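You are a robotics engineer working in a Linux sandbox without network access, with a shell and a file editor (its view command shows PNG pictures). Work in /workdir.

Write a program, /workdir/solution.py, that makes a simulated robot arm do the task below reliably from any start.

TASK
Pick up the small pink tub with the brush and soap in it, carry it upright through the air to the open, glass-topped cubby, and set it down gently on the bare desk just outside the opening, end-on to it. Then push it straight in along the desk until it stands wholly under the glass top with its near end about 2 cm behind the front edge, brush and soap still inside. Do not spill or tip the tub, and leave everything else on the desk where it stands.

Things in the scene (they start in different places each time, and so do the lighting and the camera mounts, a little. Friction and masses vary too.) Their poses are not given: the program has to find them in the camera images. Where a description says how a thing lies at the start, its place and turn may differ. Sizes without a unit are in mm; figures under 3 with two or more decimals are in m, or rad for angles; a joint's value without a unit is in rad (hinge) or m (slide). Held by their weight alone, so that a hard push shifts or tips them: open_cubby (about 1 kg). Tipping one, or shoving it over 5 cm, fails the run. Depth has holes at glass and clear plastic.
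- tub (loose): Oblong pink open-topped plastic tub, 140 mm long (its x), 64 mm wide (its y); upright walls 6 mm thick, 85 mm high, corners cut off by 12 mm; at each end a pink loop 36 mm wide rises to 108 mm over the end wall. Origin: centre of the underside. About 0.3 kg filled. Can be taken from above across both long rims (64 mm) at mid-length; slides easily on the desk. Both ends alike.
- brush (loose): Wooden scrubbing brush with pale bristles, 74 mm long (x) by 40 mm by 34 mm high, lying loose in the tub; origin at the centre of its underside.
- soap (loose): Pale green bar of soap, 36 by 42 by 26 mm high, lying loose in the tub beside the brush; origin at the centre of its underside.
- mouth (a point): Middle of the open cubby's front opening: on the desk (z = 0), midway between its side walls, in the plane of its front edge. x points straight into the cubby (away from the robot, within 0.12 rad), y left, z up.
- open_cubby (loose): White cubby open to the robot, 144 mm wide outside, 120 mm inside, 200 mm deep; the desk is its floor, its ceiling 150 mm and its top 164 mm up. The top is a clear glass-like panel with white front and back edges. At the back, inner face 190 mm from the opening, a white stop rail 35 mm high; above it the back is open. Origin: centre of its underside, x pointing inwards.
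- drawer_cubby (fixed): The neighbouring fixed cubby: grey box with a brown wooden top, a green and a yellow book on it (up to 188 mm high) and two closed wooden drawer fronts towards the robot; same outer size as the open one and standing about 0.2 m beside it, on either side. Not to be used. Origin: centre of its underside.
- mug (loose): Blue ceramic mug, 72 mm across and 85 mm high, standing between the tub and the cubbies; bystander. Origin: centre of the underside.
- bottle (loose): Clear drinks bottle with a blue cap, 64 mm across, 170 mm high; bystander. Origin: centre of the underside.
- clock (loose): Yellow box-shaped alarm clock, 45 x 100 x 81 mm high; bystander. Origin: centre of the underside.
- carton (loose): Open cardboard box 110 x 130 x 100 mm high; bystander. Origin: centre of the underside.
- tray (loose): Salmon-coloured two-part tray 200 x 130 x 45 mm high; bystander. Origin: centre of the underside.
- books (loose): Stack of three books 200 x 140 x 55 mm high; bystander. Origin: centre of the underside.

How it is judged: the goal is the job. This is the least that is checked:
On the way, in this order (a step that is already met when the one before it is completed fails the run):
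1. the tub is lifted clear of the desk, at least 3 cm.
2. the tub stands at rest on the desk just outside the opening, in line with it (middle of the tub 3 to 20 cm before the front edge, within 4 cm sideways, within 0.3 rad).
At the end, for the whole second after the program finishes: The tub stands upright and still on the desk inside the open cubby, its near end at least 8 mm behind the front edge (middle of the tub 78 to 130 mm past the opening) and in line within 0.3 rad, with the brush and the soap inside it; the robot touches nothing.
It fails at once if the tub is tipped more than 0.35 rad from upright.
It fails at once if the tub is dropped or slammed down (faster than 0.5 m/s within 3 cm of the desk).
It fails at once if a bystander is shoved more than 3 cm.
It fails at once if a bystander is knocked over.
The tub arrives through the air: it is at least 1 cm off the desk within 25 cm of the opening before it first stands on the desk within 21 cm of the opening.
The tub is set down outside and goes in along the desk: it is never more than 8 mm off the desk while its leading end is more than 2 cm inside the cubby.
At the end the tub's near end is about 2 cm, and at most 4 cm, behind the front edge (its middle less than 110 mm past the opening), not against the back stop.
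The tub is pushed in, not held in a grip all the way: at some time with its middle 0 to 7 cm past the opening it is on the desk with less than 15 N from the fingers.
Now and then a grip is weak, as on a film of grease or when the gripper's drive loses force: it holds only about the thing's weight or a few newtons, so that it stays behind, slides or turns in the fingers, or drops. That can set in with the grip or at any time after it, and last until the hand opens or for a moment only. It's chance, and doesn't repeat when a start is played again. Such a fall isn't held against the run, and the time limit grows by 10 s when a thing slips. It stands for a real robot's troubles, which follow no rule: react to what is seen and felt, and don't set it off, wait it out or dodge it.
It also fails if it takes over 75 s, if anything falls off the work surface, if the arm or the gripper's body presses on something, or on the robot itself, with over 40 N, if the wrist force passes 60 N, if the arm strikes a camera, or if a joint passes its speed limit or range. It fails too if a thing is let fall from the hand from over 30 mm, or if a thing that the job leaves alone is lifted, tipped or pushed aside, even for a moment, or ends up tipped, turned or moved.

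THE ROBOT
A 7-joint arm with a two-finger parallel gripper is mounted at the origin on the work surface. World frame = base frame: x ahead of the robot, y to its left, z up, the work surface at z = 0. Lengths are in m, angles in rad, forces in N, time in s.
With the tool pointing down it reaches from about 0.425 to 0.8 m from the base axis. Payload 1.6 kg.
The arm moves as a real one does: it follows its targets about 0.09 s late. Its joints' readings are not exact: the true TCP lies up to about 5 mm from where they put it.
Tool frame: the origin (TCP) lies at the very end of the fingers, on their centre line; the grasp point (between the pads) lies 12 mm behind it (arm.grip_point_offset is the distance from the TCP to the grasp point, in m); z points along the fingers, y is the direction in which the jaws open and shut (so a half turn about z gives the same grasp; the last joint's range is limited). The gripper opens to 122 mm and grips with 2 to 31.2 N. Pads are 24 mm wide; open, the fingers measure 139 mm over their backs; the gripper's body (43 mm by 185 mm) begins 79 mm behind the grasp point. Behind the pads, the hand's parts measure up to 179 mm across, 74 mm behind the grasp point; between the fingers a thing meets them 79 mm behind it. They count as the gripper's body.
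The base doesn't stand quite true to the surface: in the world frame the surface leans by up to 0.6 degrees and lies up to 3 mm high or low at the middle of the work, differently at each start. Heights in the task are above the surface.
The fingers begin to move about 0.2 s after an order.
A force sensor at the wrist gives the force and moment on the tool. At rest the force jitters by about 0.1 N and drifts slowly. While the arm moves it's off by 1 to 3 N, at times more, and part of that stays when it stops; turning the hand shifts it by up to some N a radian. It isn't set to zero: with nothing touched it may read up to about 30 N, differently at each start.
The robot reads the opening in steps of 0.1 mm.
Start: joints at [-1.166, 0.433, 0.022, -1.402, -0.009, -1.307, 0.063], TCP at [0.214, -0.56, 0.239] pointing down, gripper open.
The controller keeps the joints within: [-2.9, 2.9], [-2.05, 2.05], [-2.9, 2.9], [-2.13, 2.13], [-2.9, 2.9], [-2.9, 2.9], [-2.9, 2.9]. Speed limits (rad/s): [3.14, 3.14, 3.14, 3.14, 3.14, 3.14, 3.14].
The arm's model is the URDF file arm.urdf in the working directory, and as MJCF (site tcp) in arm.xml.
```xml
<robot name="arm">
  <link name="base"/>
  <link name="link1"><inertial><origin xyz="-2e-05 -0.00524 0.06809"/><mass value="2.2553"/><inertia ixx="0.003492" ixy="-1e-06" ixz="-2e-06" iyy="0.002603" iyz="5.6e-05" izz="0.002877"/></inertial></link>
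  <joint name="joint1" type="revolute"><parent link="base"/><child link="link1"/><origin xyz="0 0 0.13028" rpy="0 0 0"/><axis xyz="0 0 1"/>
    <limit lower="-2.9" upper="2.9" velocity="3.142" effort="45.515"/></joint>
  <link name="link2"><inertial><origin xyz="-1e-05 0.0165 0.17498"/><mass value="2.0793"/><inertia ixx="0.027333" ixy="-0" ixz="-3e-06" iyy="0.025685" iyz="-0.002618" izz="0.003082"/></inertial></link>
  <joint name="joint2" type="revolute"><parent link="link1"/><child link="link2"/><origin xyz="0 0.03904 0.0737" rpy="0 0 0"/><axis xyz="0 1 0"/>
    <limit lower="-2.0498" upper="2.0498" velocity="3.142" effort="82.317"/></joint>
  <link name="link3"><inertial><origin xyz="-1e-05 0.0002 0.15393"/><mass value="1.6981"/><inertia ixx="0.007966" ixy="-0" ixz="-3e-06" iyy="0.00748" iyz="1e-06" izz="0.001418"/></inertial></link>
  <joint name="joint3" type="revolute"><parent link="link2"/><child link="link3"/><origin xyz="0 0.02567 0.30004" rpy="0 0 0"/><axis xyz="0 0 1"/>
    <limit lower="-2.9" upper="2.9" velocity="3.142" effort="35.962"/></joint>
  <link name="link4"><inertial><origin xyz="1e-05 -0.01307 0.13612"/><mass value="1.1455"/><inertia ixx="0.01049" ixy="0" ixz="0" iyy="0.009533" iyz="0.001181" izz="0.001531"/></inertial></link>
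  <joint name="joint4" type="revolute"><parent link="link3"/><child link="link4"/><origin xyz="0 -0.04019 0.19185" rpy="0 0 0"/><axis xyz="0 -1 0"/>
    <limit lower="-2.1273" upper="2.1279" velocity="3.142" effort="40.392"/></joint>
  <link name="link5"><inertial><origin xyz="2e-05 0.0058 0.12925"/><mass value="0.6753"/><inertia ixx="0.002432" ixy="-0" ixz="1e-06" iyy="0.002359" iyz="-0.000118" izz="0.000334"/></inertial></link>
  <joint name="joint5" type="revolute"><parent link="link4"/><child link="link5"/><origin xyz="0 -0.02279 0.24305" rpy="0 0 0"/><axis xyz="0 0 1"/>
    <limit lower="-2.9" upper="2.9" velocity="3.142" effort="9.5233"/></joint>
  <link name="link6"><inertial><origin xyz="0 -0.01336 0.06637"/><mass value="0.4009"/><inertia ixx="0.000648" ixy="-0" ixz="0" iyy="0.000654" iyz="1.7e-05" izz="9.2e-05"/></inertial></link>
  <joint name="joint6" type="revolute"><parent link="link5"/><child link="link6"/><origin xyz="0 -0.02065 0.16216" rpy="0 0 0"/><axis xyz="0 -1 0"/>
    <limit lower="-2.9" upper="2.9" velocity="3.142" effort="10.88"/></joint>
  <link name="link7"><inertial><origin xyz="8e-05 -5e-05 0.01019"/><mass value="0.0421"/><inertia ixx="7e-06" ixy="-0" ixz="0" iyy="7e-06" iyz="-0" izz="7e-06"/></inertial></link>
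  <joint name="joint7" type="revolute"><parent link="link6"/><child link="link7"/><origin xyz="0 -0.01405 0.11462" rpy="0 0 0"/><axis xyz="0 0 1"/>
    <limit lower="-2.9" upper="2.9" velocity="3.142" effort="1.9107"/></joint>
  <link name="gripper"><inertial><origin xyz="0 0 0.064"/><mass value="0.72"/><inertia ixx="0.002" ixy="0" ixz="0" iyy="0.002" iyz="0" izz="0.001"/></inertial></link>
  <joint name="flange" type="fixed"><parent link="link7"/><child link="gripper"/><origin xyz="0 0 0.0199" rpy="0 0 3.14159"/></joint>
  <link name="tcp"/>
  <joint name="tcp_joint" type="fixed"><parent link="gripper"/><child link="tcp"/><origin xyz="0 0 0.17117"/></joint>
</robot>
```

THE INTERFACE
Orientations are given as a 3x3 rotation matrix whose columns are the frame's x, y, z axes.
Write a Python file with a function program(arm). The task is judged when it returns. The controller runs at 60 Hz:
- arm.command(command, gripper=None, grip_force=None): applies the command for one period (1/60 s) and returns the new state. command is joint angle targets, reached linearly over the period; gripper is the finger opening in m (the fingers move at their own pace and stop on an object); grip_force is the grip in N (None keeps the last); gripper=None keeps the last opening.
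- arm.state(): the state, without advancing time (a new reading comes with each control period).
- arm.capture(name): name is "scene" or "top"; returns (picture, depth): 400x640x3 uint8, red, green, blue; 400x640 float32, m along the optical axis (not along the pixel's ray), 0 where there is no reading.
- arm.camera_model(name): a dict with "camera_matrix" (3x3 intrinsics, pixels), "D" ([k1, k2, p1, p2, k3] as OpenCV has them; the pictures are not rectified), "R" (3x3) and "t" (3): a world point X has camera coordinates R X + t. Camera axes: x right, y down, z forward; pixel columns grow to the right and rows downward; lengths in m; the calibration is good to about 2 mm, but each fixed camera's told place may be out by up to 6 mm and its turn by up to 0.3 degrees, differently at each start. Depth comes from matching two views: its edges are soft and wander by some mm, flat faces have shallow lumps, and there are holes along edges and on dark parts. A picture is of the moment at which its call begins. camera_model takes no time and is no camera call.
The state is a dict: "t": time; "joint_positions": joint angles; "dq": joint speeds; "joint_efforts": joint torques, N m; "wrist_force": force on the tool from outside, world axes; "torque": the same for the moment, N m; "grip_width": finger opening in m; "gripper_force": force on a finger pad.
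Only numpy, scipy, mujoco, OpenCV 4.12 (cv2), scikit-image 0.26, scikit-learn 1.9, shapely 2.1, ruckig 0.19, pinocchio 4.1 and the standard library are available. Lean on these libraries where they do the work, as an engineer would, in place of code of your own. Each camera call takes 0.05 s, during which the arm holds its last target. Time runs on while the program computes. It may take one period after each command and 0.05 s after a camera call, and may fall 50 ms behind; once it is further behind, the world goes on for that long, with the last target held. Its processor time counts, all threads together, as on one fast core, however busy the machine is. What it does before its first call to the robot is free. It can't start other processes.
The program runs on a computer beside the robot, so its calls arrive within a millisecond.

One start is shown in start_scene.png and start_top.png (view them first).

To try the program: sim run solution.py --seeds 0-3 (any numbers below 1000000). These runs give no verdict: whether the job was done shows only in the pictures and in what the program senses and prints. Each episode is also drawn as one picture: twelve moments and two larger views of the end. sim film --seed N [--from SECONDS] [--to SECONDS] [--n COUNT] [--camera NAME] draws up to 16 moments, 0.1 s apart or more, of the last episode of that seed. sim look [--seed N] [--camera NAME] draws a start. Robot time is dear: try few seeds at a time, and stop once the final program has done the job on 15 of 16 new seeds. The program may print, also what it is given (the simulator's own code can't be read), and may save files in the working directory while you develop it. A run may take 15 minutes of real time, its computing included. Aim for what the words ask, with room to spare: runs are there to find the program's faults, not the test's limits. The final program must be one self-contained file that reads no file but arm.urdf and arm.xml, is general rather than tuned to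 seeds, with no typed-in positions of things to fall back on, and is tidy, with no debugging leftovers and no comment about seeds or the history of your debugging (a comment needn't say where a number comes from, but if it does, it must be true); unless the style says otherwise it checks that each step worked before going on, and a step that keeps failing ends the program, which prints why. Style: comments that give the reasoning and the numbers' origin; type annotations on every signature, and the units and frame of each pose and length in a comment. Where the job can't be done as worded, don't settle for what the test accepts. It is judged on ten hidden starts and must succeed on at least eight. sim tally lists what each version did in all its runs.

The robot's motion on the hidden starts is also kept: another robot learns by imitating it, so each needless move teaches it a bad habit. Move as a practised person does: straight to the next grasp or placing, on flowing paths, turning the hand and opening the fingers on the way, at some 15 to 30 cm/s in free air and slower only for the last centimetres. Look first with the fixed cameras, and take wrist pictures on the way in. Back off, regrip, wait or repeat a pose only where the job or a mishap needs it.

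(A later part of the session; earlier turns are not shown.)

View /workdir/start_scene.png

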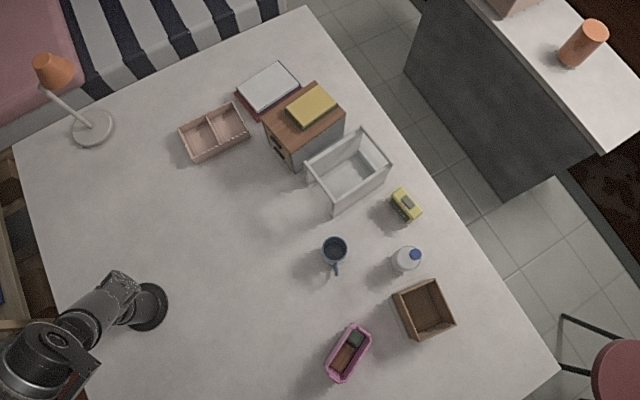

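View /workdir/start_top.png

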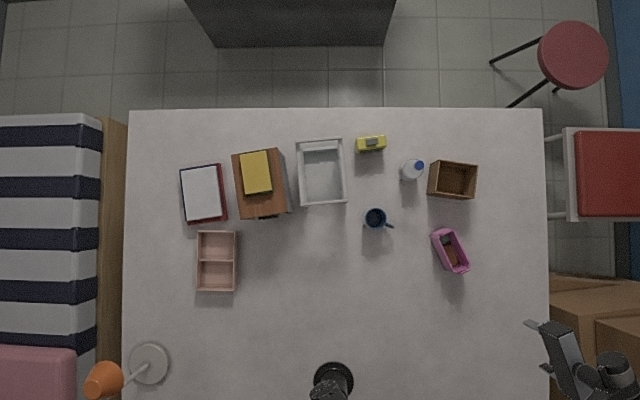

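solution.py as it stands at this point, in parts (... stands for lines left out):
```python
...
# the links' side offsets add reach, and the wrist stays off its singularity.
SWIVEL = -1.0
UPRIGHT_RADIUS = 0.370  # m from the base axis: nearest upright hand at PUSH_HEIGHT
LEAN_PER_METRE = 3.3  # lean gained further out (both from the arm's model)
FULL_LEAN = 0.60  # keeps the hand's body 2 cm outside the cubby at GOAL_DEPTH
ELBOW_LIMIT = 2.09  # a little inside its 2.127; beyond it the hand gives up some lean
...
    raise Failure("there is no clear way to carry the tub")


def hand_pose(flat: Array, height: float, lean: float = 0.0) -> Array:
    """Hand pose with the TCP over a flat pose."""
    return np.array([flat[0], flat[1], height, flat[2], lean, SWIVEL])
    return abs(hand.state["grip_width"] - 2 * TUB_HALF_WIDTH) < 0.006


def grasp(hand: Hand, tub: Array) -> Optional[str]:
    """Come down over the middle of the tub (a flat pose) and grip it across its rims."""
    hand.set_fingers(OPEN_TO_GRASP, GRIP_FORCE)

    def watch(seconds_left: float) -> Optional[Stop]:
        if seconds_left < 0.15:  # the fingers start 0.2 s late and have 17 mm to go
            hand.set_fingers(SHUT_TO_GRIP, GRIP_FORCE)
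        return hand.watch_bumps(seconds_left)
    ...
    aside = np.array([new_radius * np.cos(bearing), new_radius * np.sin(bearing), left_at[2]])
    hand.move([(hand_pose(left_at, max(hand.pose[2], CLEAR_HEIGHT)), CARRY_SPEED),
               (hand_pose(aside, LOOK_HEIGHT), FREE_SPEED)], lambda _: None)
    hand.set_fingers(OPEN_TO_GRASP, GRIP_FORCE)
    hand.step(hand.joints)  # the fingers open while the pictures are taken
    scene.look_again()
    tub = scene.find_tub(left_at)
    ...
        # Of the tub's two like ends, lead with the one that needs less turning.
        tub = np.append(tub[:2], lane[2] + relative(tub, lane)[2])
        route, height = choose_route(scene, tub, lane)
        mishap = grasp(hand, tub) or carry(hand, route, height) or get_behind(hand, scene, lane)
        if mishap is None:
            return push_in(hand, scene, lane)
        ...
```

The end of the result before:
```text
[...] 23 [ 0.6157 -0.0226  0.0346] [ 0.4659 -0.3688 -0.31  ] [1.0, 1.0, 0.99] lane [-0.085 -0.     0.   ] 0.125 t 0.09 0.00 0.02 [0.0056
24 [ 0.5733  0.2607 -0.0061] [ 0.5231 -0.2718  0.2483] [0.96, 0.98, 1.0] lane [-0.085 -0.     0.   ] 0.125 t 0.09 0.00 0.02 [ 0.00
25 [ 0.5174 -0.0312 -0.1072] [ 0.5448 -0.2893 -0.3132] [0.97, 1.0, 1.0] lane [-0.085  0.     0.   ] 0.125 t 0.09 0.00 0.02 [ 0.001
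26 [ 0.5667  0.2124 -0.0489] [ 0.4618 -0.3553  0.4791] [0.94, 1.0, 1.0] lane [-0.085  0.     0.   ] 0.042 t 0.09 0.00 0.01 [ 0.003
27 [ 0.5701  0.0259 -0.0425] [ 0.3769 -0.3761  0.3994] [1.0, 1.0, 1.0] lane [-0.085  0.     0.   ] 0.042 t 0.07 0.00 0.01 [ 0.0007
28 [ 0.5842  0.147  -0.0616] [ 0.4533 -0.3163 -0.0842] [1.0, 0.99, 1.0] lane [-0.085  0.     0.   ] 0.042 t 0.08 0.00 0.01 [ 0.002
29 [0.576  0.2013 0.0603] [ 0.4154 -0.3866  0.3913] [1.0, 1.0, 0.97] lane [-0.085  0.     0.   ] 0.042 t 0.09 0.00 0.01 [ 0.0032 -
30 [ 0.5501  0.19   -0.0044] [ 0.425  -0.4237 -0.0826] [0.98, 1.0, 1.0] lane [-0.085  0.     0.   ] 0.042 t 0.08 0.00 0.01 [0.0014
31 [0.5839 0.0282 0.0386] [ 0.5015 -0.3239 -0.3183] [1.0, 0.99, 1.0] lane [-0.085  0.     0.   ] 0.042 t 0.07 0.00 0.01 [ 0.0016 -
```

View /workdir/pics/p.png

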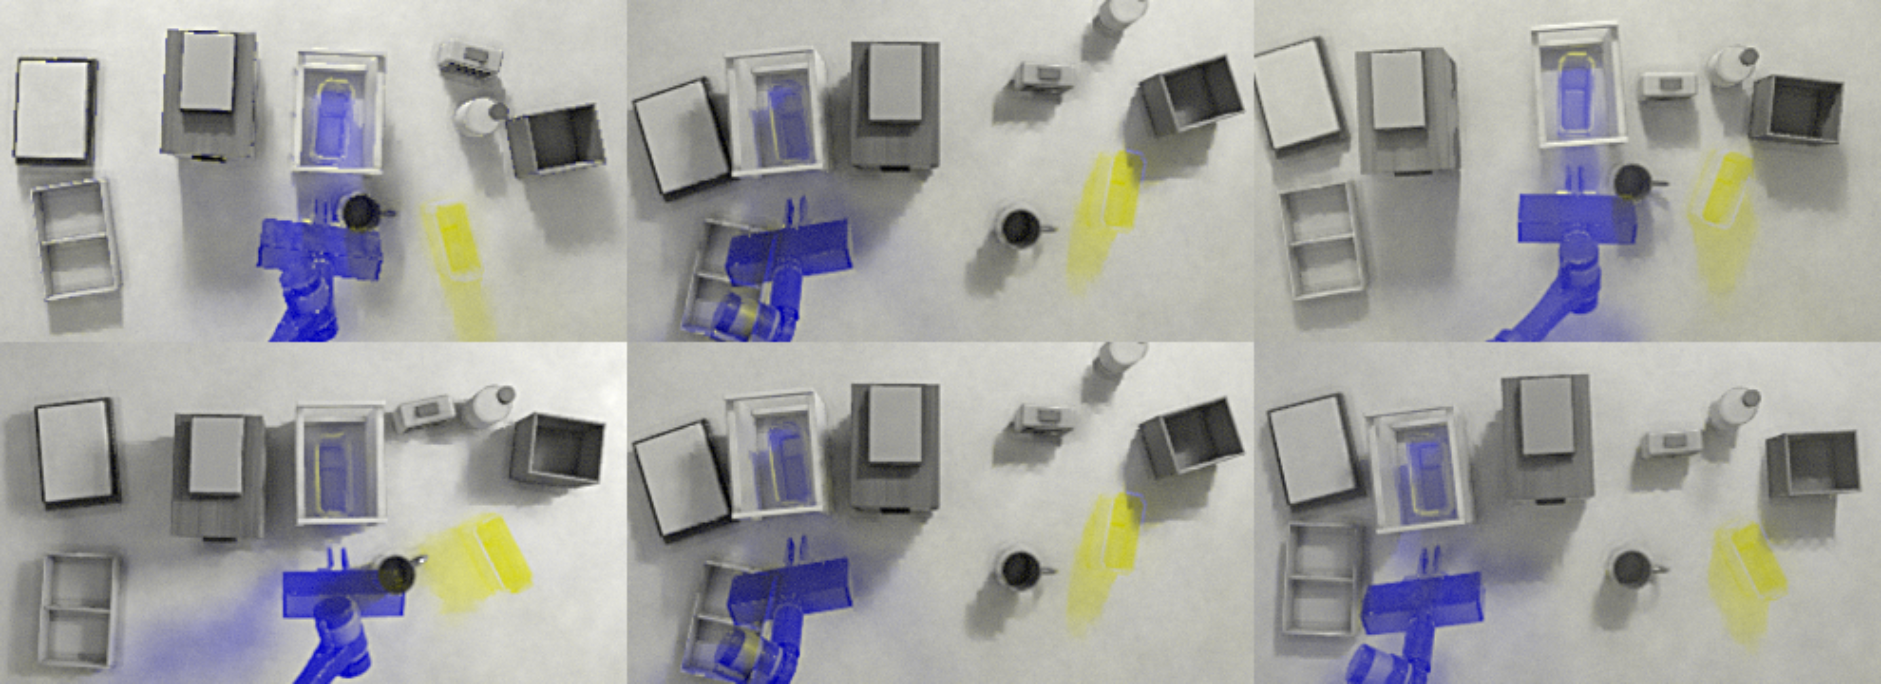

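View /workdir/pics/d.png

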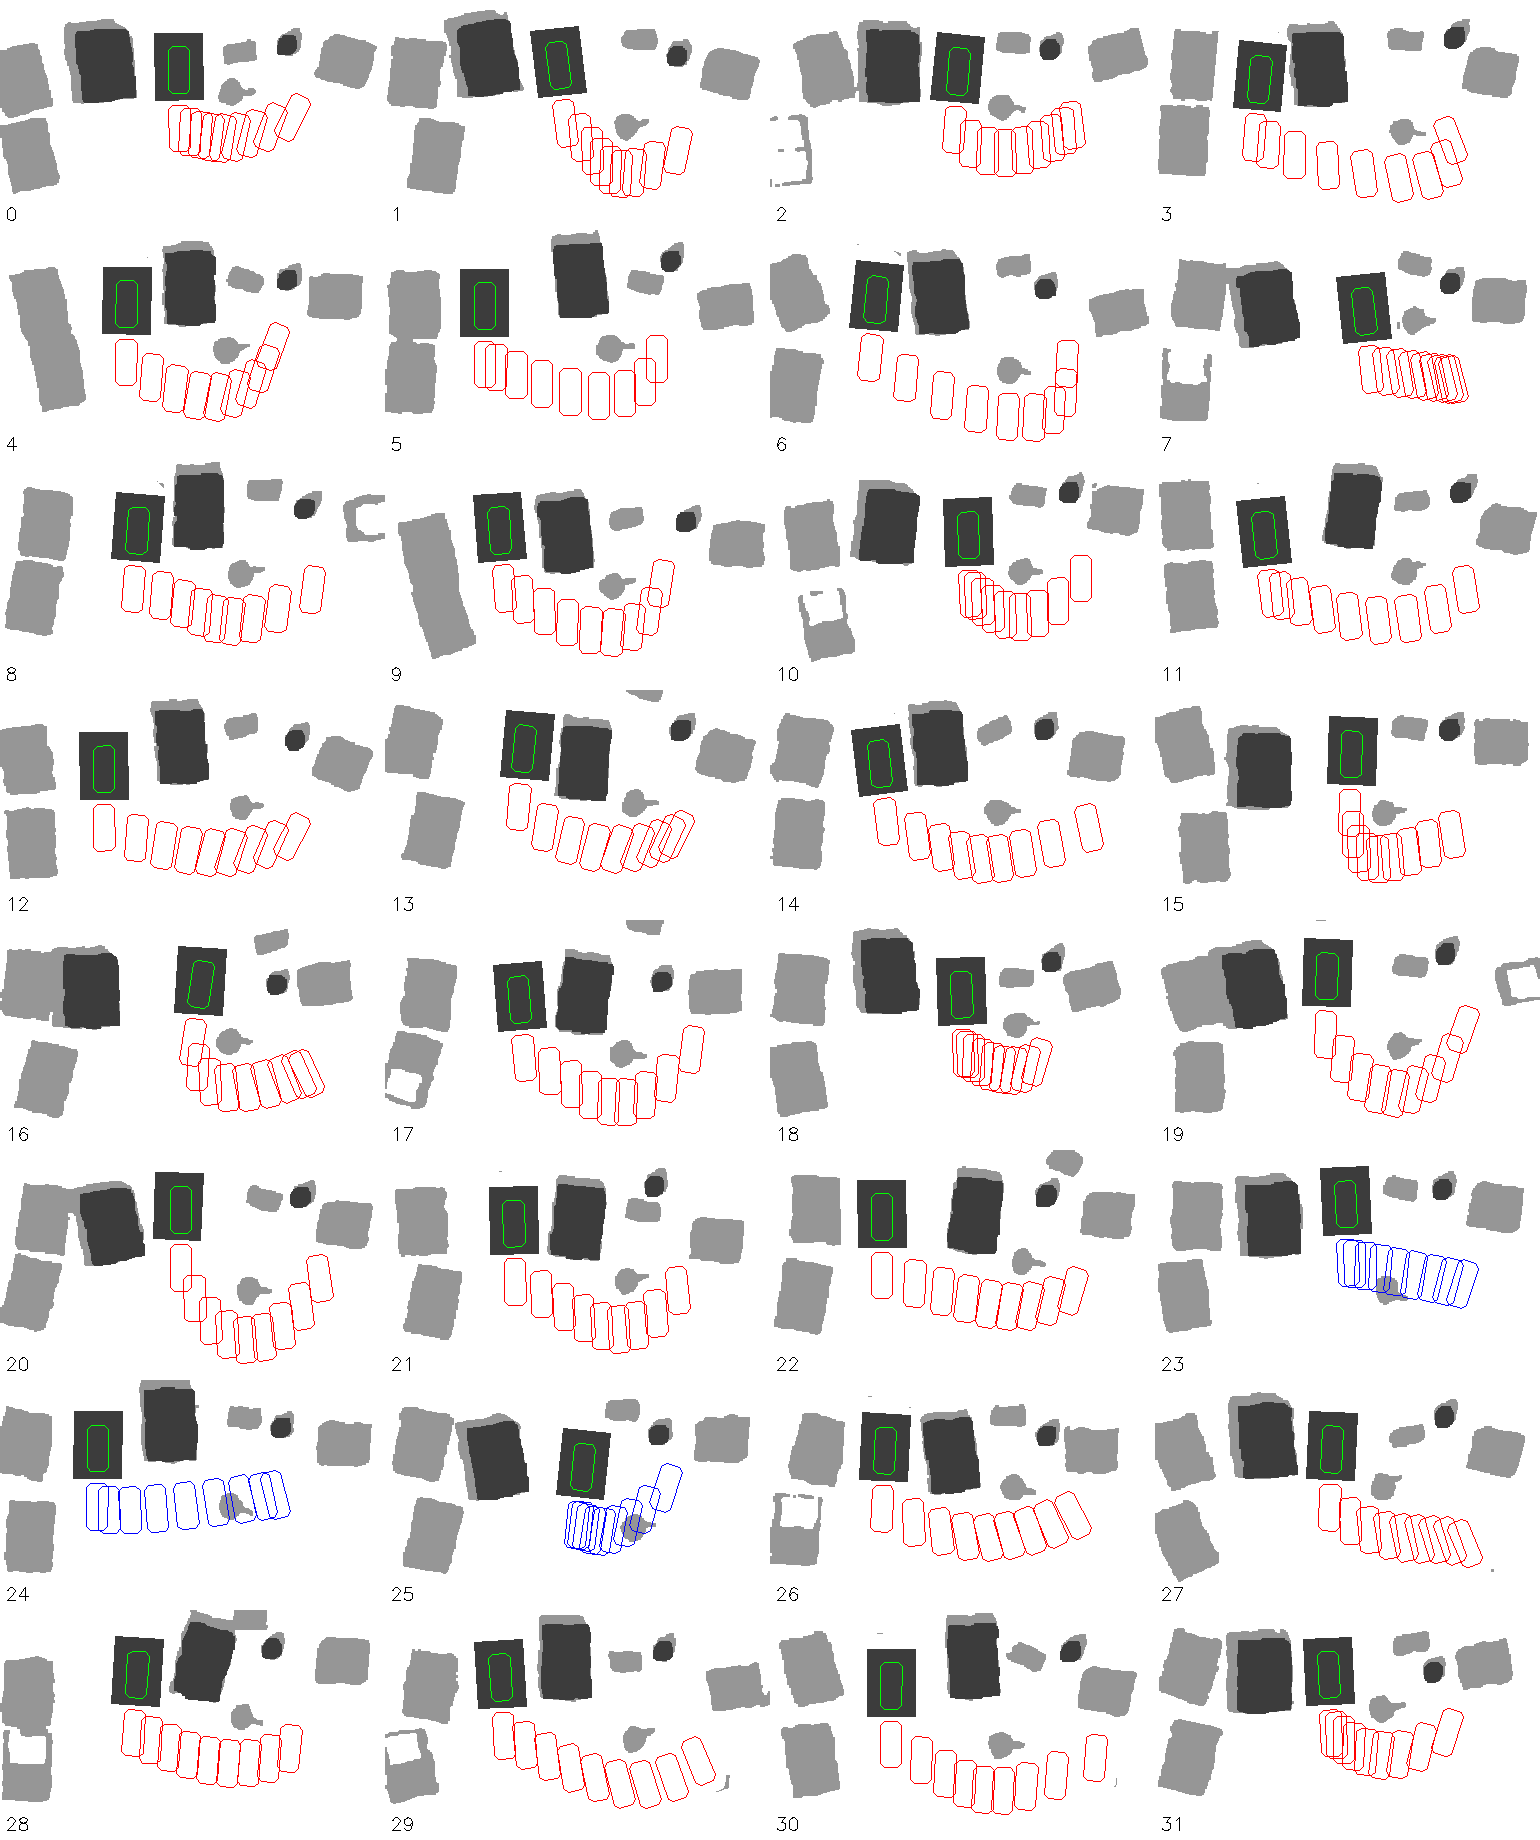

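```bash
cd /workdir; python - <<'E'
s=open('solution.py').read()
def rep(a,b):
    global s
    assert s.count(a)==1,(a,s.count(a));s=s.replace(a,b)
rep('''def hand_pose(flat''','''def grasp_opening(scene: Scene, tub: Array) -> float:
    """Finger opening, m, for a tub's flat pose: mid-gap if a bystander stands close by."""
    walls = mirrored([(FINGER_HALF_WIDTH, TUB_HALF_WIDTH, 0.0)])  # where the pads will lie
    gap = look_up(scene.room, place(walls, tub)).min()
    return float(np.clip(2 * TUB_HALF_WIDTH + gap - FINGER_THICKNESS,
                         OPEN_TO_RELEASE, OPEN_TO_GRASP))


def hand_pose(flat''')
rep("def grasp(hand: Hand, tub: Array)","def grasp(hand: Hand, scene: Scene, tub: Array)")
rep('''rims."""
    hand.set_fingers(OPEN_TO_GRASP, GRIP_FORCE)''','''rims."""
    hand.set_fingers(grasp_opening(scene, tub), GRIP_FORCE)''')
rep("the fingers start 0.2 s late and have 17 mm to go","the fingers start 0.2 s late, just as the hand arrives")
rep('''    hand.set_fingers(OPEN_TO_GRASP, GRIP_FORCE)
    hand.step(hand.joints)  # the fingers open while the pictures are taken
''','')
rep("        mishap = grasp(hand, tub) or carry(hand, route, height) or get_behind(hand, scene, lane)","        mishap = (grasp(hand, scene, tub) or carry(hand, route, height)\n                  or get_behind(hand, scene, lane))")
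rep("LEAN_PER_METRE = 3.3","LEAN_PER_METRE = 3.5")
open('solution.py','w').write(s)
E
python - <<'E'
exec(open('/workdir/off.py').read().split("out=[]")[0])
o=[];sc_=[]
for fn in sorted(glob.glob('data/[gh]*.pkl')):
    sc=S.Scene(A(pickle.load(open(fn,'rb'))));o.append(round(S.grasp_opening(sc,sc.first_tub),3))
    for c in sc.cameras:
        p=c.pinkness();m=cv2.blur(p,(3,3))>.06;n,l,st,ce=cv2.connectedComponentsWithStats(cv2.dilate(m.astype(np.uint8),np.ones((5,5),np.uint8)))
        xy=c.on_level(c.undistort(ce),.085);ok=np.all((xy>S.MAP_XY[0,0])&(xy<S.MAP_XY[-1,-1]),1);sc_.append(np.sort(np.r_[0,np.bincount(l[m],p[m],n)*ok])[-2:])
print(o);sc_=np.array(sc_);print(sc_[:,1].min(),np.median(sc_[:,1]),sc_[:,0].max())
E
cat solution.py
```

```text
[0.098, 0.098, 0.098, 0.098, 0.098, 0.098, 0.098, 0.098, 0.098, 0.098, 0.098, 0.098, 0.098, 0.098, 0.098, 0.098, 0.098, 0.098, 0.091, 0.095, 0.098, 0.098, 0.098, 0.098, 0.098, 0.098, 0.098, 0.098, 0.098, 0.098, 0.098, 0.098, 0.098, 0.098, 0.098, 0.098, 0.098, 0.098, 0.098, 0.098, 0.098, 0.098, 0.098, 0.098, 0.098, 0.098]
34.70036691427231 111.16644621640444 10.337447077035904
"""Carry the pink tub to the glass-topped cubby, set it down and push it in.

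1. Both fixed cameras give the cubby (its glass is a sharp hole in the depth),
   the tub (its pink outline) and a map of everything else on the desk.
2. A straight lane into the cubby is chosen that keeps clear of the bystanders.
3. The tub is taken across its rims, carried to the lane and lowered until the
   wrist feels the desk.
4. The fingers slide back off the tub, close to a fork and push its end wall.
   The hand leans as it goes, so that its wide body stays outside the cubby.

Units are m, rad, N and s. Poses are in the world (base) frame unless a comment
says otherwise, and heights count from the desk's surface.
  flat pose: (x, y, yaw) of a thing standing on the desk.
  hand pose: (x, y, height, yaw, lean, swivel) of the TCP. At lean 0 the fingers
             point down; a positive lean points them forward along yaw; the jaws
             open across yaw. swivel is joint 3, the arm's spare freedom.
"""
from __future__ import annotations

from dataclasses import dataclass
from typing import Any, Callable, Optional

import cv2
import mujoco
import numpy as np
from scipy import ndimage
from scipy.optimize import least_squares

Array = np.ndarray
cv2.setNumThreads(1)  # every thread's time is charged to the program

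# Sizes from the task's description, m.
TUB_HALF_LENGTH, TUB_HALF_WIDTH, TUB_CHAMFER = 0.070, 0.032, 0.012
TUB_RIM, TUB_LOOP_TOP, TUB_LOOP_HALF_WIDTH = 0.085, 0.108, 0.018
CUBBY_DEPTH, CUBBY_HALF_OUTER, CUBBY_HALF_INNER = 0.200, 0.072, 0.060
CUBBY_CEILING, CUBBY_TOP = 0.150, 0.164
FINGER_HALF_WIDTH, FINGER_THICKNESS = 0.012, 0.0085
BODY_HALF_SPAN = 0.0925
GOAL_DEPTH = 0.020  # the tub's near end behind the cubby's front edge
GLASS_INSET = 0.010  # white edge at either end of the glass, measured in the pictures

# Heights, m.
GRASP_HEIGHT = 0.055  # TCP: pads above the centre of mass, so the tub hangs level
PUSH_HEIGHT = 0.050  # TCP: about the tub's centre of mass, so it cannot tip
CLEAR_HEIGHT = 0.150  # TCP: over the tub's loops, the mug and the carton
LOOK_HEIGHT = 0.210  # TCP: where the hand waits while a dropped tub is looked for
# The tub's underside. The pads overlap its walls by 30 mm, so at any of these heights a
# tub that is left on the desk is out of the fingers, which their opening shows.
FIRST_LIFT = 0.062  # well clear of the desk, even if it settles in the fingers
LOW_CARRY = 0.042  # on a way round the bystanders
HIGH_CARRY = 0.125  # on a way over them
TALL = 0.100  # higher things stand in the way of the high carry and the hand's body

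# Finger openings, m, and forces, N.
OPEN_TO_GRASP = 0.098  # 17 mm a side, for the cameras' and the arm's errors together
SHUT_TO_GRIP = 0.046  # well inside the tub's width, but never able to pinch a single wall
OPEN_TO_RELEASE = 0.080  # the tub is centred by then, so 8 mm a side will do
OPEN_TO_PUSH = 0.016  # both fingertips on the 40 mm flat: two contacts hold the heading
GRIP_FORCE, LIGHT_FORCE = 18.0, 6.0
TOUCH_FORCE = 4.0  # above the wrist sensor's 1 to 3 N error in motion
BUMP_FORCE = 9.0  # well above that error plus the tub's friction

# Speeds, m/s and rad/s.
FREE_SPEED, CARRY_SPEED, NEAR_SPEED = 0.28, 0.22, 0.16
PUSH_SPEED, CREEP_SPEED, TURN_SPEED = 0.11, 0.035, 1.1
PERIOD = 1 / 60
BLEND_TICKS = 23  # speed changes and corners are spread over about 0.4 s

# Close to the base the elbow's limit restricts the hand. With the elbow swung out
# the links' side offsets add reach, and the wrist stays off its singularity.
SWIVEL = -1.0
UPRIGHT_RADIUS = 0.370  # m from the base axis: nearest upright hand at PUSH_HEIGHT
LEAN_PER_METRE = 3.5  # lean gained further out (both from the arm's model)
FULL_LEAN = 0.60  # keeps the hand's body 2 cm outside the cubby at GOAL_DEPTH
ELBOW_LIMIT = 2.09  # a little inside its 2.127; beyond it the hand gives up some lean
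JOINT_MARGIN = 0.01
JOINT_SPEED = 2.4  # rad/s, three quarters of the limit

MAX_TRIES = 4

# Desk map: square cells over the part of the desk that the arm can work on, m.
CELL = 0.003
MAP_ORIGIN = np.array([0.18, -0.60])
MAP_XY = MAP_ORIGIN + CELL * np.moveaxis(np.indices((230, 385)), 0, -1)
WORK_MIDDLE = MAP_XY.mean(axis=(0, 1))
DEPTH_SMEAR = 0.015  # the furthest that a thing's soft edge spreads in the depth pictures


class Failure(Exception):
    """The job cannot go on; the message says why."""


# ------------------------------------------------------------------ geometry

def place(points: Array, pose: Array) -> Array:
    """World x, y of points (..., 2 or 3) given in the frame of a flat pose (..., 3)."""
    cos, sin = np.cos(pose[..., 2]), np.sin(pose[..., 2])
    x, y = points[..., 0], points[..., 1]
    return np.stack([pose[..., 0] + cos * x - sin * y, pose[..., 1] + sin * x + cos * y], -1)


def relative(pose: Array, frame: Array) -> Array:
    """The tub's flat pose in the frame of another flat pose; its ends are alike."""
    cos, sin = np.cos(frame[2]), np.sin(frame[2])
    dx, dy, turn = pose - frame
    return np.array([cos * dx + sin * dy, cos * dy - sin * dx,
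                     (turn + np.pi / 2) % np.pi - np.pi / 2])


def ahead(pose: Array, distance: float) -> Array:
    """A flat pose moved along its own x axis."""
    return np.append(place(np.array([distance, 0.0]), pose), pose[2])


def mirrored(corners: list[tuple[float, float, float]]) -> Array:
    """All vertices of a shape that is symmetric in its x and y, from one quadrant."""
    return np.array([(sx * x, sy * y, z) for x, y, z in corners
                     for sx in (1, -1) for sy in (1, -1)])


# Vertices in the tub's frame, and in a frame under the middle of the cubby.
TUB_SHAPE = mirrored(
    [(TUB_HALF_LENGTH - dx, TUB_HALF_WIDTH - dy, z)
     for dx, dy in ((0, TUB_CHAMFER), (TUB_CHAMFER, 0)) for z in (0, TUB_RIM)]
    + [(TUB_HALF_LENGTH, TUB_LOOP_HALF_WIDTH, TUB_LOOP_TOP)])
CUBBY_SHAPE = mirrored([(CUBBY_DEPTH / 2, CUBBY_HALF_OUTER, z) for z in (0, CUBBY_TOP)])
GLASS_SHAPE = mirrored([(CUBBY_DEPTH / 2 - GLASS_INSET, CUBBY_HALF_OUTER, CUBBY_TOP)])


def map_cells(xy: Array) -> Array:
    """Indices (..., 2) of the map cells nearest to world points."""
    cells = np.rint((xy - MAP_ORIGIN) / CELL).astype(np.int32)
    return np.clip(cells, 0, np.array(MAP_XY.shape[:2], np.int32) - 1)


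def map_polygon(xy: Array, margin: float) -> Array:
    """Map mask of the convex hull of world points, grown by a margin."""
    mask = np.zeros(MAP_XY.shape[:2], np.uint8)
    cv2.fillConvexPoly(mask, cv2.convexHull(np.ascontiguousarray(map_cells(xy)[:, ::-1])), 1)
    return distance_map(mask > 0) <= margin


def distance_map(blocked: Array) -> Array:
    """Distance, m, from every map cell to the nearest blocked one."""
    return CELL * cv2.distanceTransform((~blocked).astype(np.uint8), cv2.DIST_L2, 5)


def look_up(table: Array, xy: Array) -> Array:
    """A map's values at world points."""
    cells = map_cells(xy)
    return table[cells[..., 0], cells[..., 1]]


# ---------------------------------------------------------------- perception

class Camera:
    """A fixed camera and its latest picture."""

    def __init__(self, arm: Any, name: str) -> None:
        model = arm.camera_model(name)
        self.arm, self.name = arm, name
        self.matrix, self.distortion = model["camera_matrix"], model["D"]
        self.rotation = model["R"]  # world to camera
        self.position = -model["R"].T @ model["t"]  # world, m
        self.capture()

    def capture(self) -> None:
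        self.picture, self.depth = self.arm.capture(self.name)

    def ideal(self, points: Array) -> Array:
        """World points as pixels of a distortion-free camera, from its centre."""
        local = (points - self.position) @ self.rotation.T
        return self.matrix[0, 0] * local[..., :2] / local[..., 2:]

    def undistort(self, pixels: Array) -> Array:
        """Picture (column, row) as pixels of the distortion-free camera."""
        flat = pixels.astype(float).reshape(-1, 1, 2)
        return self.matrix[0, 0] * cv2.undistortPoints(flat, self.matrix, self.distortion)[:, 0]

    def on_level(self, ideal: Array, z: float) -> Array:
        """World x, y at which the rays of distortion-free pixels reach world height z."""
        rays = np.column_stack([ideal / self.matrix[0, 0], np.ones(len(ideal))]) @ self.rotation
        return self.position[:2] + rays[:, :2] * (z - self.position[2]) / rays[:, 2:]

    def sample(self, image: Array, xy: Array, z: float, interpolation: int) -> tuple[Array, Array]:
        """An image's values where a grid (n, m, 2) of world points at height z appears,
        and those points' own depths."""
        local = (xy - self.position[:2]) @ self.rotation[:, :2].T
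        local += (z - self.position[2]) * self.rotation[:, 2]
        u, v = local[..., 0] / local[..., 2], local[..., 1] / local[..., 2]
        square = u * u + v * v
        k1, k2, _, _, k3 = self.distortion  # the lenses have no tangential terms
        scale = 1 + square * (k1 + square * (k2 + square * k3))
        column = (self.matrix[0, 0] * u * scale + self.matrix[0, 2]).astype(np.float32)
        row = (self.matrix[1, 1] * v * scale + self.matrix[1, 2]).astype(np.float32)
        return cv2.remap(image, column, row, interpolation), local[..., 2]

    def heights(self, xy: Array, z: float) -> Array:
        """World z of what is seen on the lines of sight to (xy, z); NaN without depth."""
        depth, own_depth = self.sample(self.depth, xy, z, cv2.INTER_NEAREST)
        seen = self.position[2] + (z - self.position[2]) * depth / own_depth
        return np.where(depth > 0, seen, np.nan)

    def pinkness(self) -> Array:
        """Per pixel, by how much both red and blue exceed green, as a share of white."""
        # The desk fills the middle of the picture and shows the light's colour.
        white = np.median(self.picture[100:300:4, 160:480:4].reshape(-1, 3), axis=0)
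        red, green, blue = cv2.split(self.picture.astype(np.float32) / white.astype(np.float32))
        # The salmon tray and the wood lack the blue, and a red book has too little of it.
        return np.where(blue > 0.6 * red, np.minimum(red, blue) - green, 0)

    def desk_plane(self) -> Array:
        """The desk as this camera reads it: slope in x, slope in y, z at WORK_MIDDLE."""
        xy = np.ascontiguousarray(MAP_XY[::4, ::4])
        z = self.heights(xy, 0.0).ravel()
        terms = np.column_stack([xy.reshape(-1, 2) - WORK_MIDDLE, np.ones(z.size)])
        plane = np.zeros(3)
        for band in (0.025, 0.008, 0.005):  # m; things on the desk drop out by degrees
            near = np.abs(z - terms @ plane) < band
            plane = np.linalg.lstsq(terms[near], z[near], rcond=None)[0]
        return plane

    def glass_outline(self) -> Optional[Array]:
        """Distortion-free pixels round the depth hole that the glass top makes."""
        holes = cv2.morphologyEx((self.depth == 0).astype(np.uint8), cv2.MORPH_OPEN,
                                 np.ones((5, 5), np.uint8))
        wanted = np.sort(np.ptp(GLASS_SHAPE[:, :2], axis=0))
        best, best_error = None, 0.04  # m, summed over both sides of the rectangle
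        for contour in cv2.findContours(holes, cv2.RETR_EXTERNAL, cv2.CHAIN_APPROX_NONE)[0]:
            if len(contour) < 100:
                continue
            outline = self.undistort(contour)
            _, size, _ = cv2.minAreaRect(self.on_level(outline, CUBBY_TOP).astype(np.float32))
            error = np.abs(np.sort(size) - wanted).sum()
            if error < best_error:
                best, best_error = outline, error
        return best

    def tub_outline(self, near: Optional[Array]) -> Optional[Array]:
        """Distortion-free pixels on the tub's outline, where nothing hides it.

        near: world x, y within 0.25 m of the tub, or None for anywhere on the map.
        """
        pink = self.pinkness()
        strong = cv2.blur(pink, (3, 3)) > 0.06
        count, labels, stats, centres = cv2.connectedComponentsWithStats(
            cv2.dilate(strong.astype(np.uint8), np.ones((5, 5), np.uint8)))
        xy = self.on_level(self.undistort(centres), TUB_RIM)
        if near is None:
            allowed = np.all((xy > MAP_XY[0, 0]) & (xy < MAP_XY[-1, -1]), axis=1)
        else:
            allowed = np.linalg.norm(xy - near, axis=1) < 0.25
        score = np.bincount(labels[strong], pink[strong], count) * allowed
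        label = int(np.argmax(score))
        if score[label] < 4:  # a fully visible tub scores ten times as much
            return None

        # The edge lies where the full pink has faded by about half; find it between pixels.
        zoom, (left, top, width, height, _) = 4, stats[label]
        window = np.s_[top:top + height, left:left + width]
        patch = np.where(labels[window] == label, pink[window], 0)
        level = 0.55 * np.percentile(patch[strong[window]], 85)
        mask = cv2.resize(patch, None, fx=zoom, fy=zoom, interpolation=cv2.INTER_LINEAR) > level
        mask = cv2.morphologyEx(mask.astype(np.uint8), cv2.MORPH_OPEN, np.ones((5, 5), np.uint8))
        contours = cv2.findContours(mask, cv2.RETR_EXTERNAL, cv2.CHAIN_APPROX_NONE)[0]
        if not contours:
            return None
        edge = np.vstack(contours)[::3, 0].astype(np.float32)
        edge = edge[outside_hull(edge, edge) > -0.7 * zoom]  # drop inner edges and notches
        pixels = (edge + 0.5) / zoom - 0.5 + (left, top)
        outline = self.undistort(pixels)

        # Drop stretches at the picture's border, or where the arm cuts across the tub.
        keep = np.all((pixels > 2) & (pixels < np.array(self.depth.shape[::-1]) - 3), axis=1)
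        steps = 0.008 * np.array([(0, 0), (1, 0), (-1, 0), (0, 1), (0, -1)])
        around = self.on_level(outline, TUB_RIM)[:, None] + steps
        keep &= ~np.any(self.heights(around, TUB_RIM) > TUB_LOOP_TOP + 0.02, axis=1)
        return outline[keep] if keep.sum() >= 20 else None


def outside_hull(points: Array, vertices: Array) -> Array:
    """Signed distance of 2-D points from the convex hull of vertices; inside is negative."""
    hull = vertices[cv2.convexHull(vertices.astype(np.float32), returnPoints=False)[:, 0]]
    sides = np.roll(hull, -1, axis=0) - hull
    normals = sides[:, ::-1] * (1, -1) / np.linalg.norm(sides, axis=1, keepdims=True)
    return np.max(points @ normals.T - np.sum(hull * normals, axis=1), axis=1)


def fit_outline(views: list[tuple[Camera, Array]], shape: Array, guess: Array,
                desk_z: float) -> tuple[Array, float]:
    """Flat pose at which a shape fills the outlines, and the share of points that agree."""
< truncated lines 294-566 >
...ay:
    """One hand pose per period along legs of (end pose, speed), from rest to rest."""
    poses = np.array([start] + [pose for pose, _ in legs])
    steps = np.diff(poses, axis=0)
    durations = np.maximum(np.linalg.norm(steps[:, :3], axis=1) / [speed for _, speed in legs],
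                           np.abs(steps[:, 3:]).max(axis=1) / TURN_SPEED)
    times = np.append(0, np.cumsum(durations + 1e-9))
    ticks = PERIOD * np.arange(2 - BLEND_TICKS, np.ceil(times[-1] / PERIOD) + BLEND_TICKS)
    # Filtering the constant-speed path rounds its corners and bounds the acceleration.
    window = np.hanning(BLEND_TICKS + 2)[1:-1]
    return np.column_stack([np.convolve(np.interp(ticks, times, values), window / window.sum(),
                                        "valid") for values in poses.T])


@dataclass
class Stop:
    """Why a move is cut short; on touching something there is no room to brake."""
    reason: str
    touching: bool


class Hand:
    """Moves the hand along smooth paths and keeps track of what it feels."""

    def __init__(self, arm: Any, scene: Scene) -> None:
        self.arm, self.scene = arm, scene
        self.state = arm.state()
        self.joints = np.array(self.state["joint_positions"])  # last commanded
        self.pose = self.pose_of(self.joints)  # last commanded hand pose
        self.opening: Optional[float] = None
        self.grip_force: Optional[float] = None
        self.forces = 27 * [np.array(self.state["wrist_force"])]  # world axes, one per period

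    def pose_of(self, joints: Array) -> Array:
        position, rotation = forward_kinematics(joints)
        yaw = np.arctan2(rotation[0, 1], -rotation[1, 1])
        height = position[2] - self.scene.desk_z(position[:2])
        return np.array([*position[:2], height, yaw, np.arcsin(rotation[2, 0]), joints[2]])

    def actual_pose(self) -> Array:
        return self.pose_of(self.state["joint_positions"])

    def force_change(self) -> Array:
        """Wrist force now less that of 0.15 to 0.45 s ago, world axes.

        The sensor has no true zero and creeps by several N as the hand turns, whereas
        touching anything on this desk shows within a few periods.
        """
        return np.mean(self.forces[-2:], axis=0) - np.mean(self.forces[-27:-9], axis=0)

    def watch_bumps(self, seconds_left: float) -> Optional[Stop]:
        """A watch for moves that should meet no more than the tub's friction."""
        if np.linalg.norm(self.force_change()) > BUMP_FORCE:
            return Stop("the hand ran into something", True)
        return None

    def set_fingers(self, opening: float, force: float) -> None:
        self.opening, self.grip_force = opening, force

    def step(self, joints: Array) -> None:
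        self.joints = joints
        self.state = self.arm.command(joints, gripper=self.opening, grip_force=self.grip_force)
        self.forces.append(np.array(self.state["wrist_force"]))

    def wait_for(self, done: Callable[[], bool], timeout: float) -> bool:
        """Hold still until done() or for timeout seconds; says whether done() came true."""
        deadline = self.state["t"] + timeout
        while not done() and self.state["t"] < deadline:
            self.step(self.joints)
        return done()

    def go_to(self, pose: Array) -> None:
        """Command a hand pose close to the last one, in one period if the joints allow."""
        desk_z = self.scene.desk_z(pose[:2])
        joints = inverse_kinematics(pose, desk_z, self.joints)
        excess = abs(joints[3]) - ELBOW_LIMIT
        if excess > 0:  # in the arm's model 1.5 rad less lean opens the elbow by about 1 rad
            joints = inverse_kinematics(pose - (0, 0, 0, 0, 1.5 * excess, 0), desk_z, joints)
        low, high = MODEL.jnt_range.T
        if np.any((joints < low + JOINT_MARGIN) | (joints > high - JOINT_MARGIN)):
            raise Failure("the path runs into a joint limit")
        self.pose = pose
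        periods = max(1, int(np.ceil(np.abs(joints - self.joints).max() / (JOINT_SPEED * PERIOD))))
        for target in np.linspace(self.joints, joints, periods + 1)[1:]:
            self.step(target)

    def move(self, legs: list[tuple[Array, float]],
             watch: Callable[[float], Optional[Stop]]) -> Optional[Stop]:
        """Follow legs of (hand pose, speed). watch(seconds left) may cut the move short."""
        path = timed_path(self.pose, legs)
        for index, pose in enumerate(path):
            self.go_to(pose)
            stop = watch((len(path) - 1 - index) * PERIOD)
            if stop is None:
                continue
            if stop.touching:
                # The targets run 0.09 s ahead of the arm: take them back so it does not press.
                self.go_to(self.actual_pose())
            else:
                # Brake along the path, but sink no further: a lost tub may stand below.
                path[:, 2] = np.maximum(path[:, 2], max(pose[2], self.actual_pose()[2]))
                for at in index + np.cumsum(np.linspace(1, 0, 14)[1:]):
                    self.go_to(np.array([np.interp(at, np.arange(len(path)), values)
                                         for values in path.T]))
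            return stop
        return None


# --------------------------------------------------------------------- steps
# A step returns None if it worked, or else a mishap that another try can mend.

def tub_in_fingers(hand: Hand) -> bool:
    return abs(hand.state["grip_width"] - 2 * TUB_HALF_WIDTH) < 0.006


def grasp(hand: Hand, scene: Scene, tub: Array) -> Optional[str]:
    """Come down over the middle of the tub (a flat pose) and grip it across its rims."""
    hand.set_fingers(grasp_opening(scene, tub), GRIP_FORCE)

    def watch(seconds_left: float) -> Optional[Stop]:
        if seconds_left < 0.15:  # the fingers start 0.2 s late, just as the hand arrives
            hand.set_fingers(SHUT_TO_GRIP, GRIP_FORCE)
        return hand.watch_bumps(seconds_left)

    lean = min(0.0, lean_at(tub))  # upright, unless the tub is too near the base for that
    stop = hand.move([(hand_pose(tub, CLEAR_HEIGHT, lean), FREE_SPEED),
                      (hand_pose(tub, GRASP_HEIGHT, lean), NEAR_SPEED)], watch)
    if stop:
        return stop.reason
    if not hand.wait_for(lambda: tub_in_fingers(hand)
                         and hand.state["gripper_force"] > 0.8 * GRIP_FORCE, 1.0):
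        return "the fingers got no firm hold of the tub"
    return None


def lowering_legs(flat: Array, lean: float) -> list[tuple[Array, float]]:
    """The last of the way down over a flat pose; the desk's height is known to about 6 mm."""
    return [(hand_pose(flat, GRASP_HEIGHT + 0.012, lean), PUSH_SPEED),
            (hand_pose(flat, GRASP_HEIGHT - 0.010, lean), CREEP_SPEED)]


def carry(hand: Hand, route: Array, height: float) -> Optional[str]:
    """Lift the tub, carry it along a route of flat poses and stand it at the route's end."""
    run = np.append(0, np.cumsum(np.linalg.norm(np.diff(route[:, :2], axis=0), axis=1)))
    # One arc: up to the first lift, easing to the carrying height within some 15 cm. The
    # top of the climb and the start of the descent are merged into the travel.
    heights = (height + max(FIRST_LIFT - height, 0) * np.exp(-(run / 0.12) ** 2)
               - 0.020 * np.maximum(1 - run / 0.03, 0) ** 2
               - 0.010 * np.maximum(1 - (run[-1] - run) / 0.05, 0) ** 2)
    lean = hand.pose[4]  # kept as grasped, so that the tub stays level
    legs = [(hand_pose(flat, GRASP_HEIGHT + up, lean), CARRY_SPEED if gone > 0 else NEAR_SPEED)
            for flat, up, gone in zip(route, heights, run)]
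    goal = route[-1]
    lifted, last_firm = False, hand.state["t"]

    def at_goal() -> bool:
        return bool(np.linalg.norm(hand.pose[:2] - goal[:2]) < 0.004)

    def near_desk() -> bool:
        # A tub that has slid down the pads meets the desk up to 30 mm early.
        return bool(hand.pose[2] < GRASP_HEIGHT + 0.03)

    def watch_tub(seconds_left: float) -> Optional[Stop]:
        nonlocal lifted
        lifted = lifted or hand.pose[2] > GRASP_HEIGHT + 0.02
        if not tub_in_fingers(hand):
            return Stop("the tub slipped out of the fingers", False)
        if not lifted:  # taking up the weight is no bump
            return None
        if near_desk() and hand.force_change()[2] > TOUCH_FORCE:
            return Stop("the tub met the desk too early", True)
        return hand.watch_bumps(seconds_left)

    def watch(seconds_left: float) -> Optional[Stop]:
        nonlocal last_firm
        stop = watch_tub(seconds_left)
        if hand.state["gripper_force"] > 0.4 * GRIP_FORCE:
            last_firm = hand.state["t"]
        # A dip that leaves the tub in the fingers needs no regrip. A lasting weakness does,
        # on the spot, but only the low route has bare desk below it.
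        weak = hand.state["t"] - last_firm > 0.2
        if stop is None and weak and height == LOW_CARRY and not at_goal():
            return Stop("the grip went weak", False)
        return stop

    stop = hand.move(legs + lowering_legs(goal, lean), watch)
    # The creep ends below the desk, so even unfelt, as in a weak grip, the tub is down.
    standing = stop is None or (stop.touching and near_desk())
    if standing and at_goal():
        return None
    if tub_in_fingers(hand) and not standing:  # put it down before letting go
        lifted = True
        hand.move(lowering_legs(hand.pose[[0, 1, 3]], lean), watch_tub)
        if tub_in_fingers(hand) and not near_desk():
            raise Failure(f"{stop.reason}, and the tub cannot be put down here")
    return stop.reason


def get_behind(hand: Hand, scene: Scene, lane: Array) -> Optional[str]:
    """Let go, slide back off the tub, close the fingers and see that it stands in the lane."""
    hand.set_fingers(OPEN_TO_RELEASE, GRIP_FORCE)
    if not hand.wait_for(lambda: hand.state["grip_width"] > 2 * TUB_HALF_WIDTH + 0.004, 1.5):
        raise Failure("the fingers do not open")

    def watch(seconds_left: float) -> Optional[Stop]:
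        if seconds_left > 0.3:  # the desk's push on the hand has only just ceased
            return None
        hand.set_fingers(OPEN_TO_PUSH, LIGHT_FORCE)  # 0.2 s late, they start behind the tub
        return hand.watch_bumps(seconds_left)

    # 14 mm of gap allow for the grasp having been off the tub's middle.
    stop = hand.move([(pushing_pose(lane, -TUB_HALF_LENGTH - 0.014), CARRY_SPEED)], watch)
    if stop:
        return stop.reason
    scene.look_again()  # while the fingers close
    tub = scene.find_tub(lane)
    # The push copes with this much along the lane, across it (m) and in turn (rad).
    if tub is None or np.any(np.abs(relative(tub, lane)) > (0.025, 0.015, 0.12)):
        return "the tub does not stand in line with the opening"
    # From the width of the tub's flat end, they finish closing while the push gets going.
    flat = 2 * (TUB_HALF_WIDTH - TUB_CHAMFER)
    if not hand.wait_for(lambda: hand.state["grip_width"] < flat, 1.0):
        return "the fingers caught on the tub"
    return None


def push_in(hand: Hand, scene: Scene, lane: Array) -> float:
    """Push the tub along the lane to its goal and withdraw; returns its depth as seen."""
    mouth = -relative(lane, scene.mouth)[0] / np.cos(lane[2] - scene.mouth[2])  # lane frame
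    end = mouth + GOAL_DEPTH
    # Short legs keep the fingertips on the lane while the hand leans.
    legs = [(pushing_pose(lane, along), PUSH_SPEED)
            for along in np.linspace(-TUB_HALF_LENGTH, end - 0.012, 8)]
    stop = hand.move(legs + [(pushing_pose(lane, end), 0.5 * PUSH_SPEED)], hand.watch_bumps)
    scene.look_again()
    depth = scene.tub_depth(lane)
    if stop is None and depth is not None and depth < GOAL_DEPTH - 0.006:
        # Short by the arm's and the cameras' errors, which stay below 1 cm: make it up.
        end += min(GOAL_DEPTH - depth, 0.010)
        stop = hand.move([(pushing_pose(lane, end), CREEP_SPEED)], hand.watch_bumps)
        scene.look_again()
        depth = scene.tub_depth(lane)
    # Straight back until the fingertips are out of the cubby, then a little up.
    out = relative(hand.pose[[0, 1, 3]], lane)[0] - 0.030
    away = pushing_pose(lane, out - 0.015) + (0, 0, 0.02, 0, 0, 0)
    hand.move([(pushing_pose(lane, out), NEAR_SPEED), (away, NEAR_SPEED)], lambda _: None)
    if depth is None:
        raise Failure("the tub is not in sight under the glass")
    if abs(depth - GOAL_DEPTH) > 0.012:
        cause = "jammed" if stop else "ended"
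        raise Failure(f"the tub {cause} with its near end {1000 * depth:.0f} mm behind the edge")
    return depth


def start_over(hand: Hand, scene: Scene) -> Array:
    """After a mishap: let go, clear the cameras' view and return the tub's flat pose."""
    hand.set_fingers(max(hand.state["grip_width"], OPEN_TO_RELEASE), GRIP_FORCE)
    if not hand.wait_for(lambda: not tub_in_fingers(hand) and hand.state["gripper_force"] < 1, 1.5):
        raise Failure("the fingers do not come free")
    left_at = hand.pose[[0, 1, 3]]
    # 12 cm towards the base, or failing that round to the left, where the arm is already,
    # takes the hand out of the cameras' lines of sight.
    radius = np.hypot(left_at[0], left_at[1])
    new_radius = max(radius - 0.12, UPRIGHT_RADIUS - 0.015)
    bearing = np.arctan2(left_at[1], left_at[0]) + (0.12 - (radius - new_radius)) / new_radius
    aside = np.array([new_radius * np.cos(bearing), new_radius * np.sin(bearing), left_at[2]])
    hand.move([(hand_pose(left_at, max(hand.pose[2], CLEAR_HEIGHT)), CARRY_SPEED),
               (hand_pose(aside, LOOK_HEIGHT), FREE_SPEED)], lambda _: None)
    scene.look_again()
    tub = scene.find_tub(left_at)
    if tub is None:
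        raise Failure("the tub is no longer to be seen standing upright")
    return tub


def do_job(arm: Any) -> float:
    """The whole job; returns the depth of the tub's near end behind the front edge."""
    scene = Scene(arm)
    lane = choose_lane(scene)
    hand = Hand(arm, scene)
    tub = scene.first_tub
    for tries_left in reversed(range(MAX_TRIES)):
        # Of the tub's two like ends, lead with the one that needs less turning.
        tub = np.append(tub[:2], lane[2] + relative(tub, lane)[2])
        route, height = choose_route(scene, tub, lane)
        mishap = (grasp(hand, scene, tub) or carry(hand, route, height)
                  or get_behind(hand, scene, lane))
        if mishap is None:
            return push_in(hand, scene, lane)
        print(f"{hand.state['t']:.1f} s: {mishap}")
        if tries_left:
            tub = start_over(hand, scene)
    raise Failure(f"the tub did not reach the opening in {MAX_TRIES} tries")


def program(arm: Any) -> None:
    try:
        depth = do_job(arm)
        print(f"done: the tub's near end is {1000 * depth:.0f} mm behind the front edge")
    except Failure as failure:
        print(f"stopped: {failure}")
```

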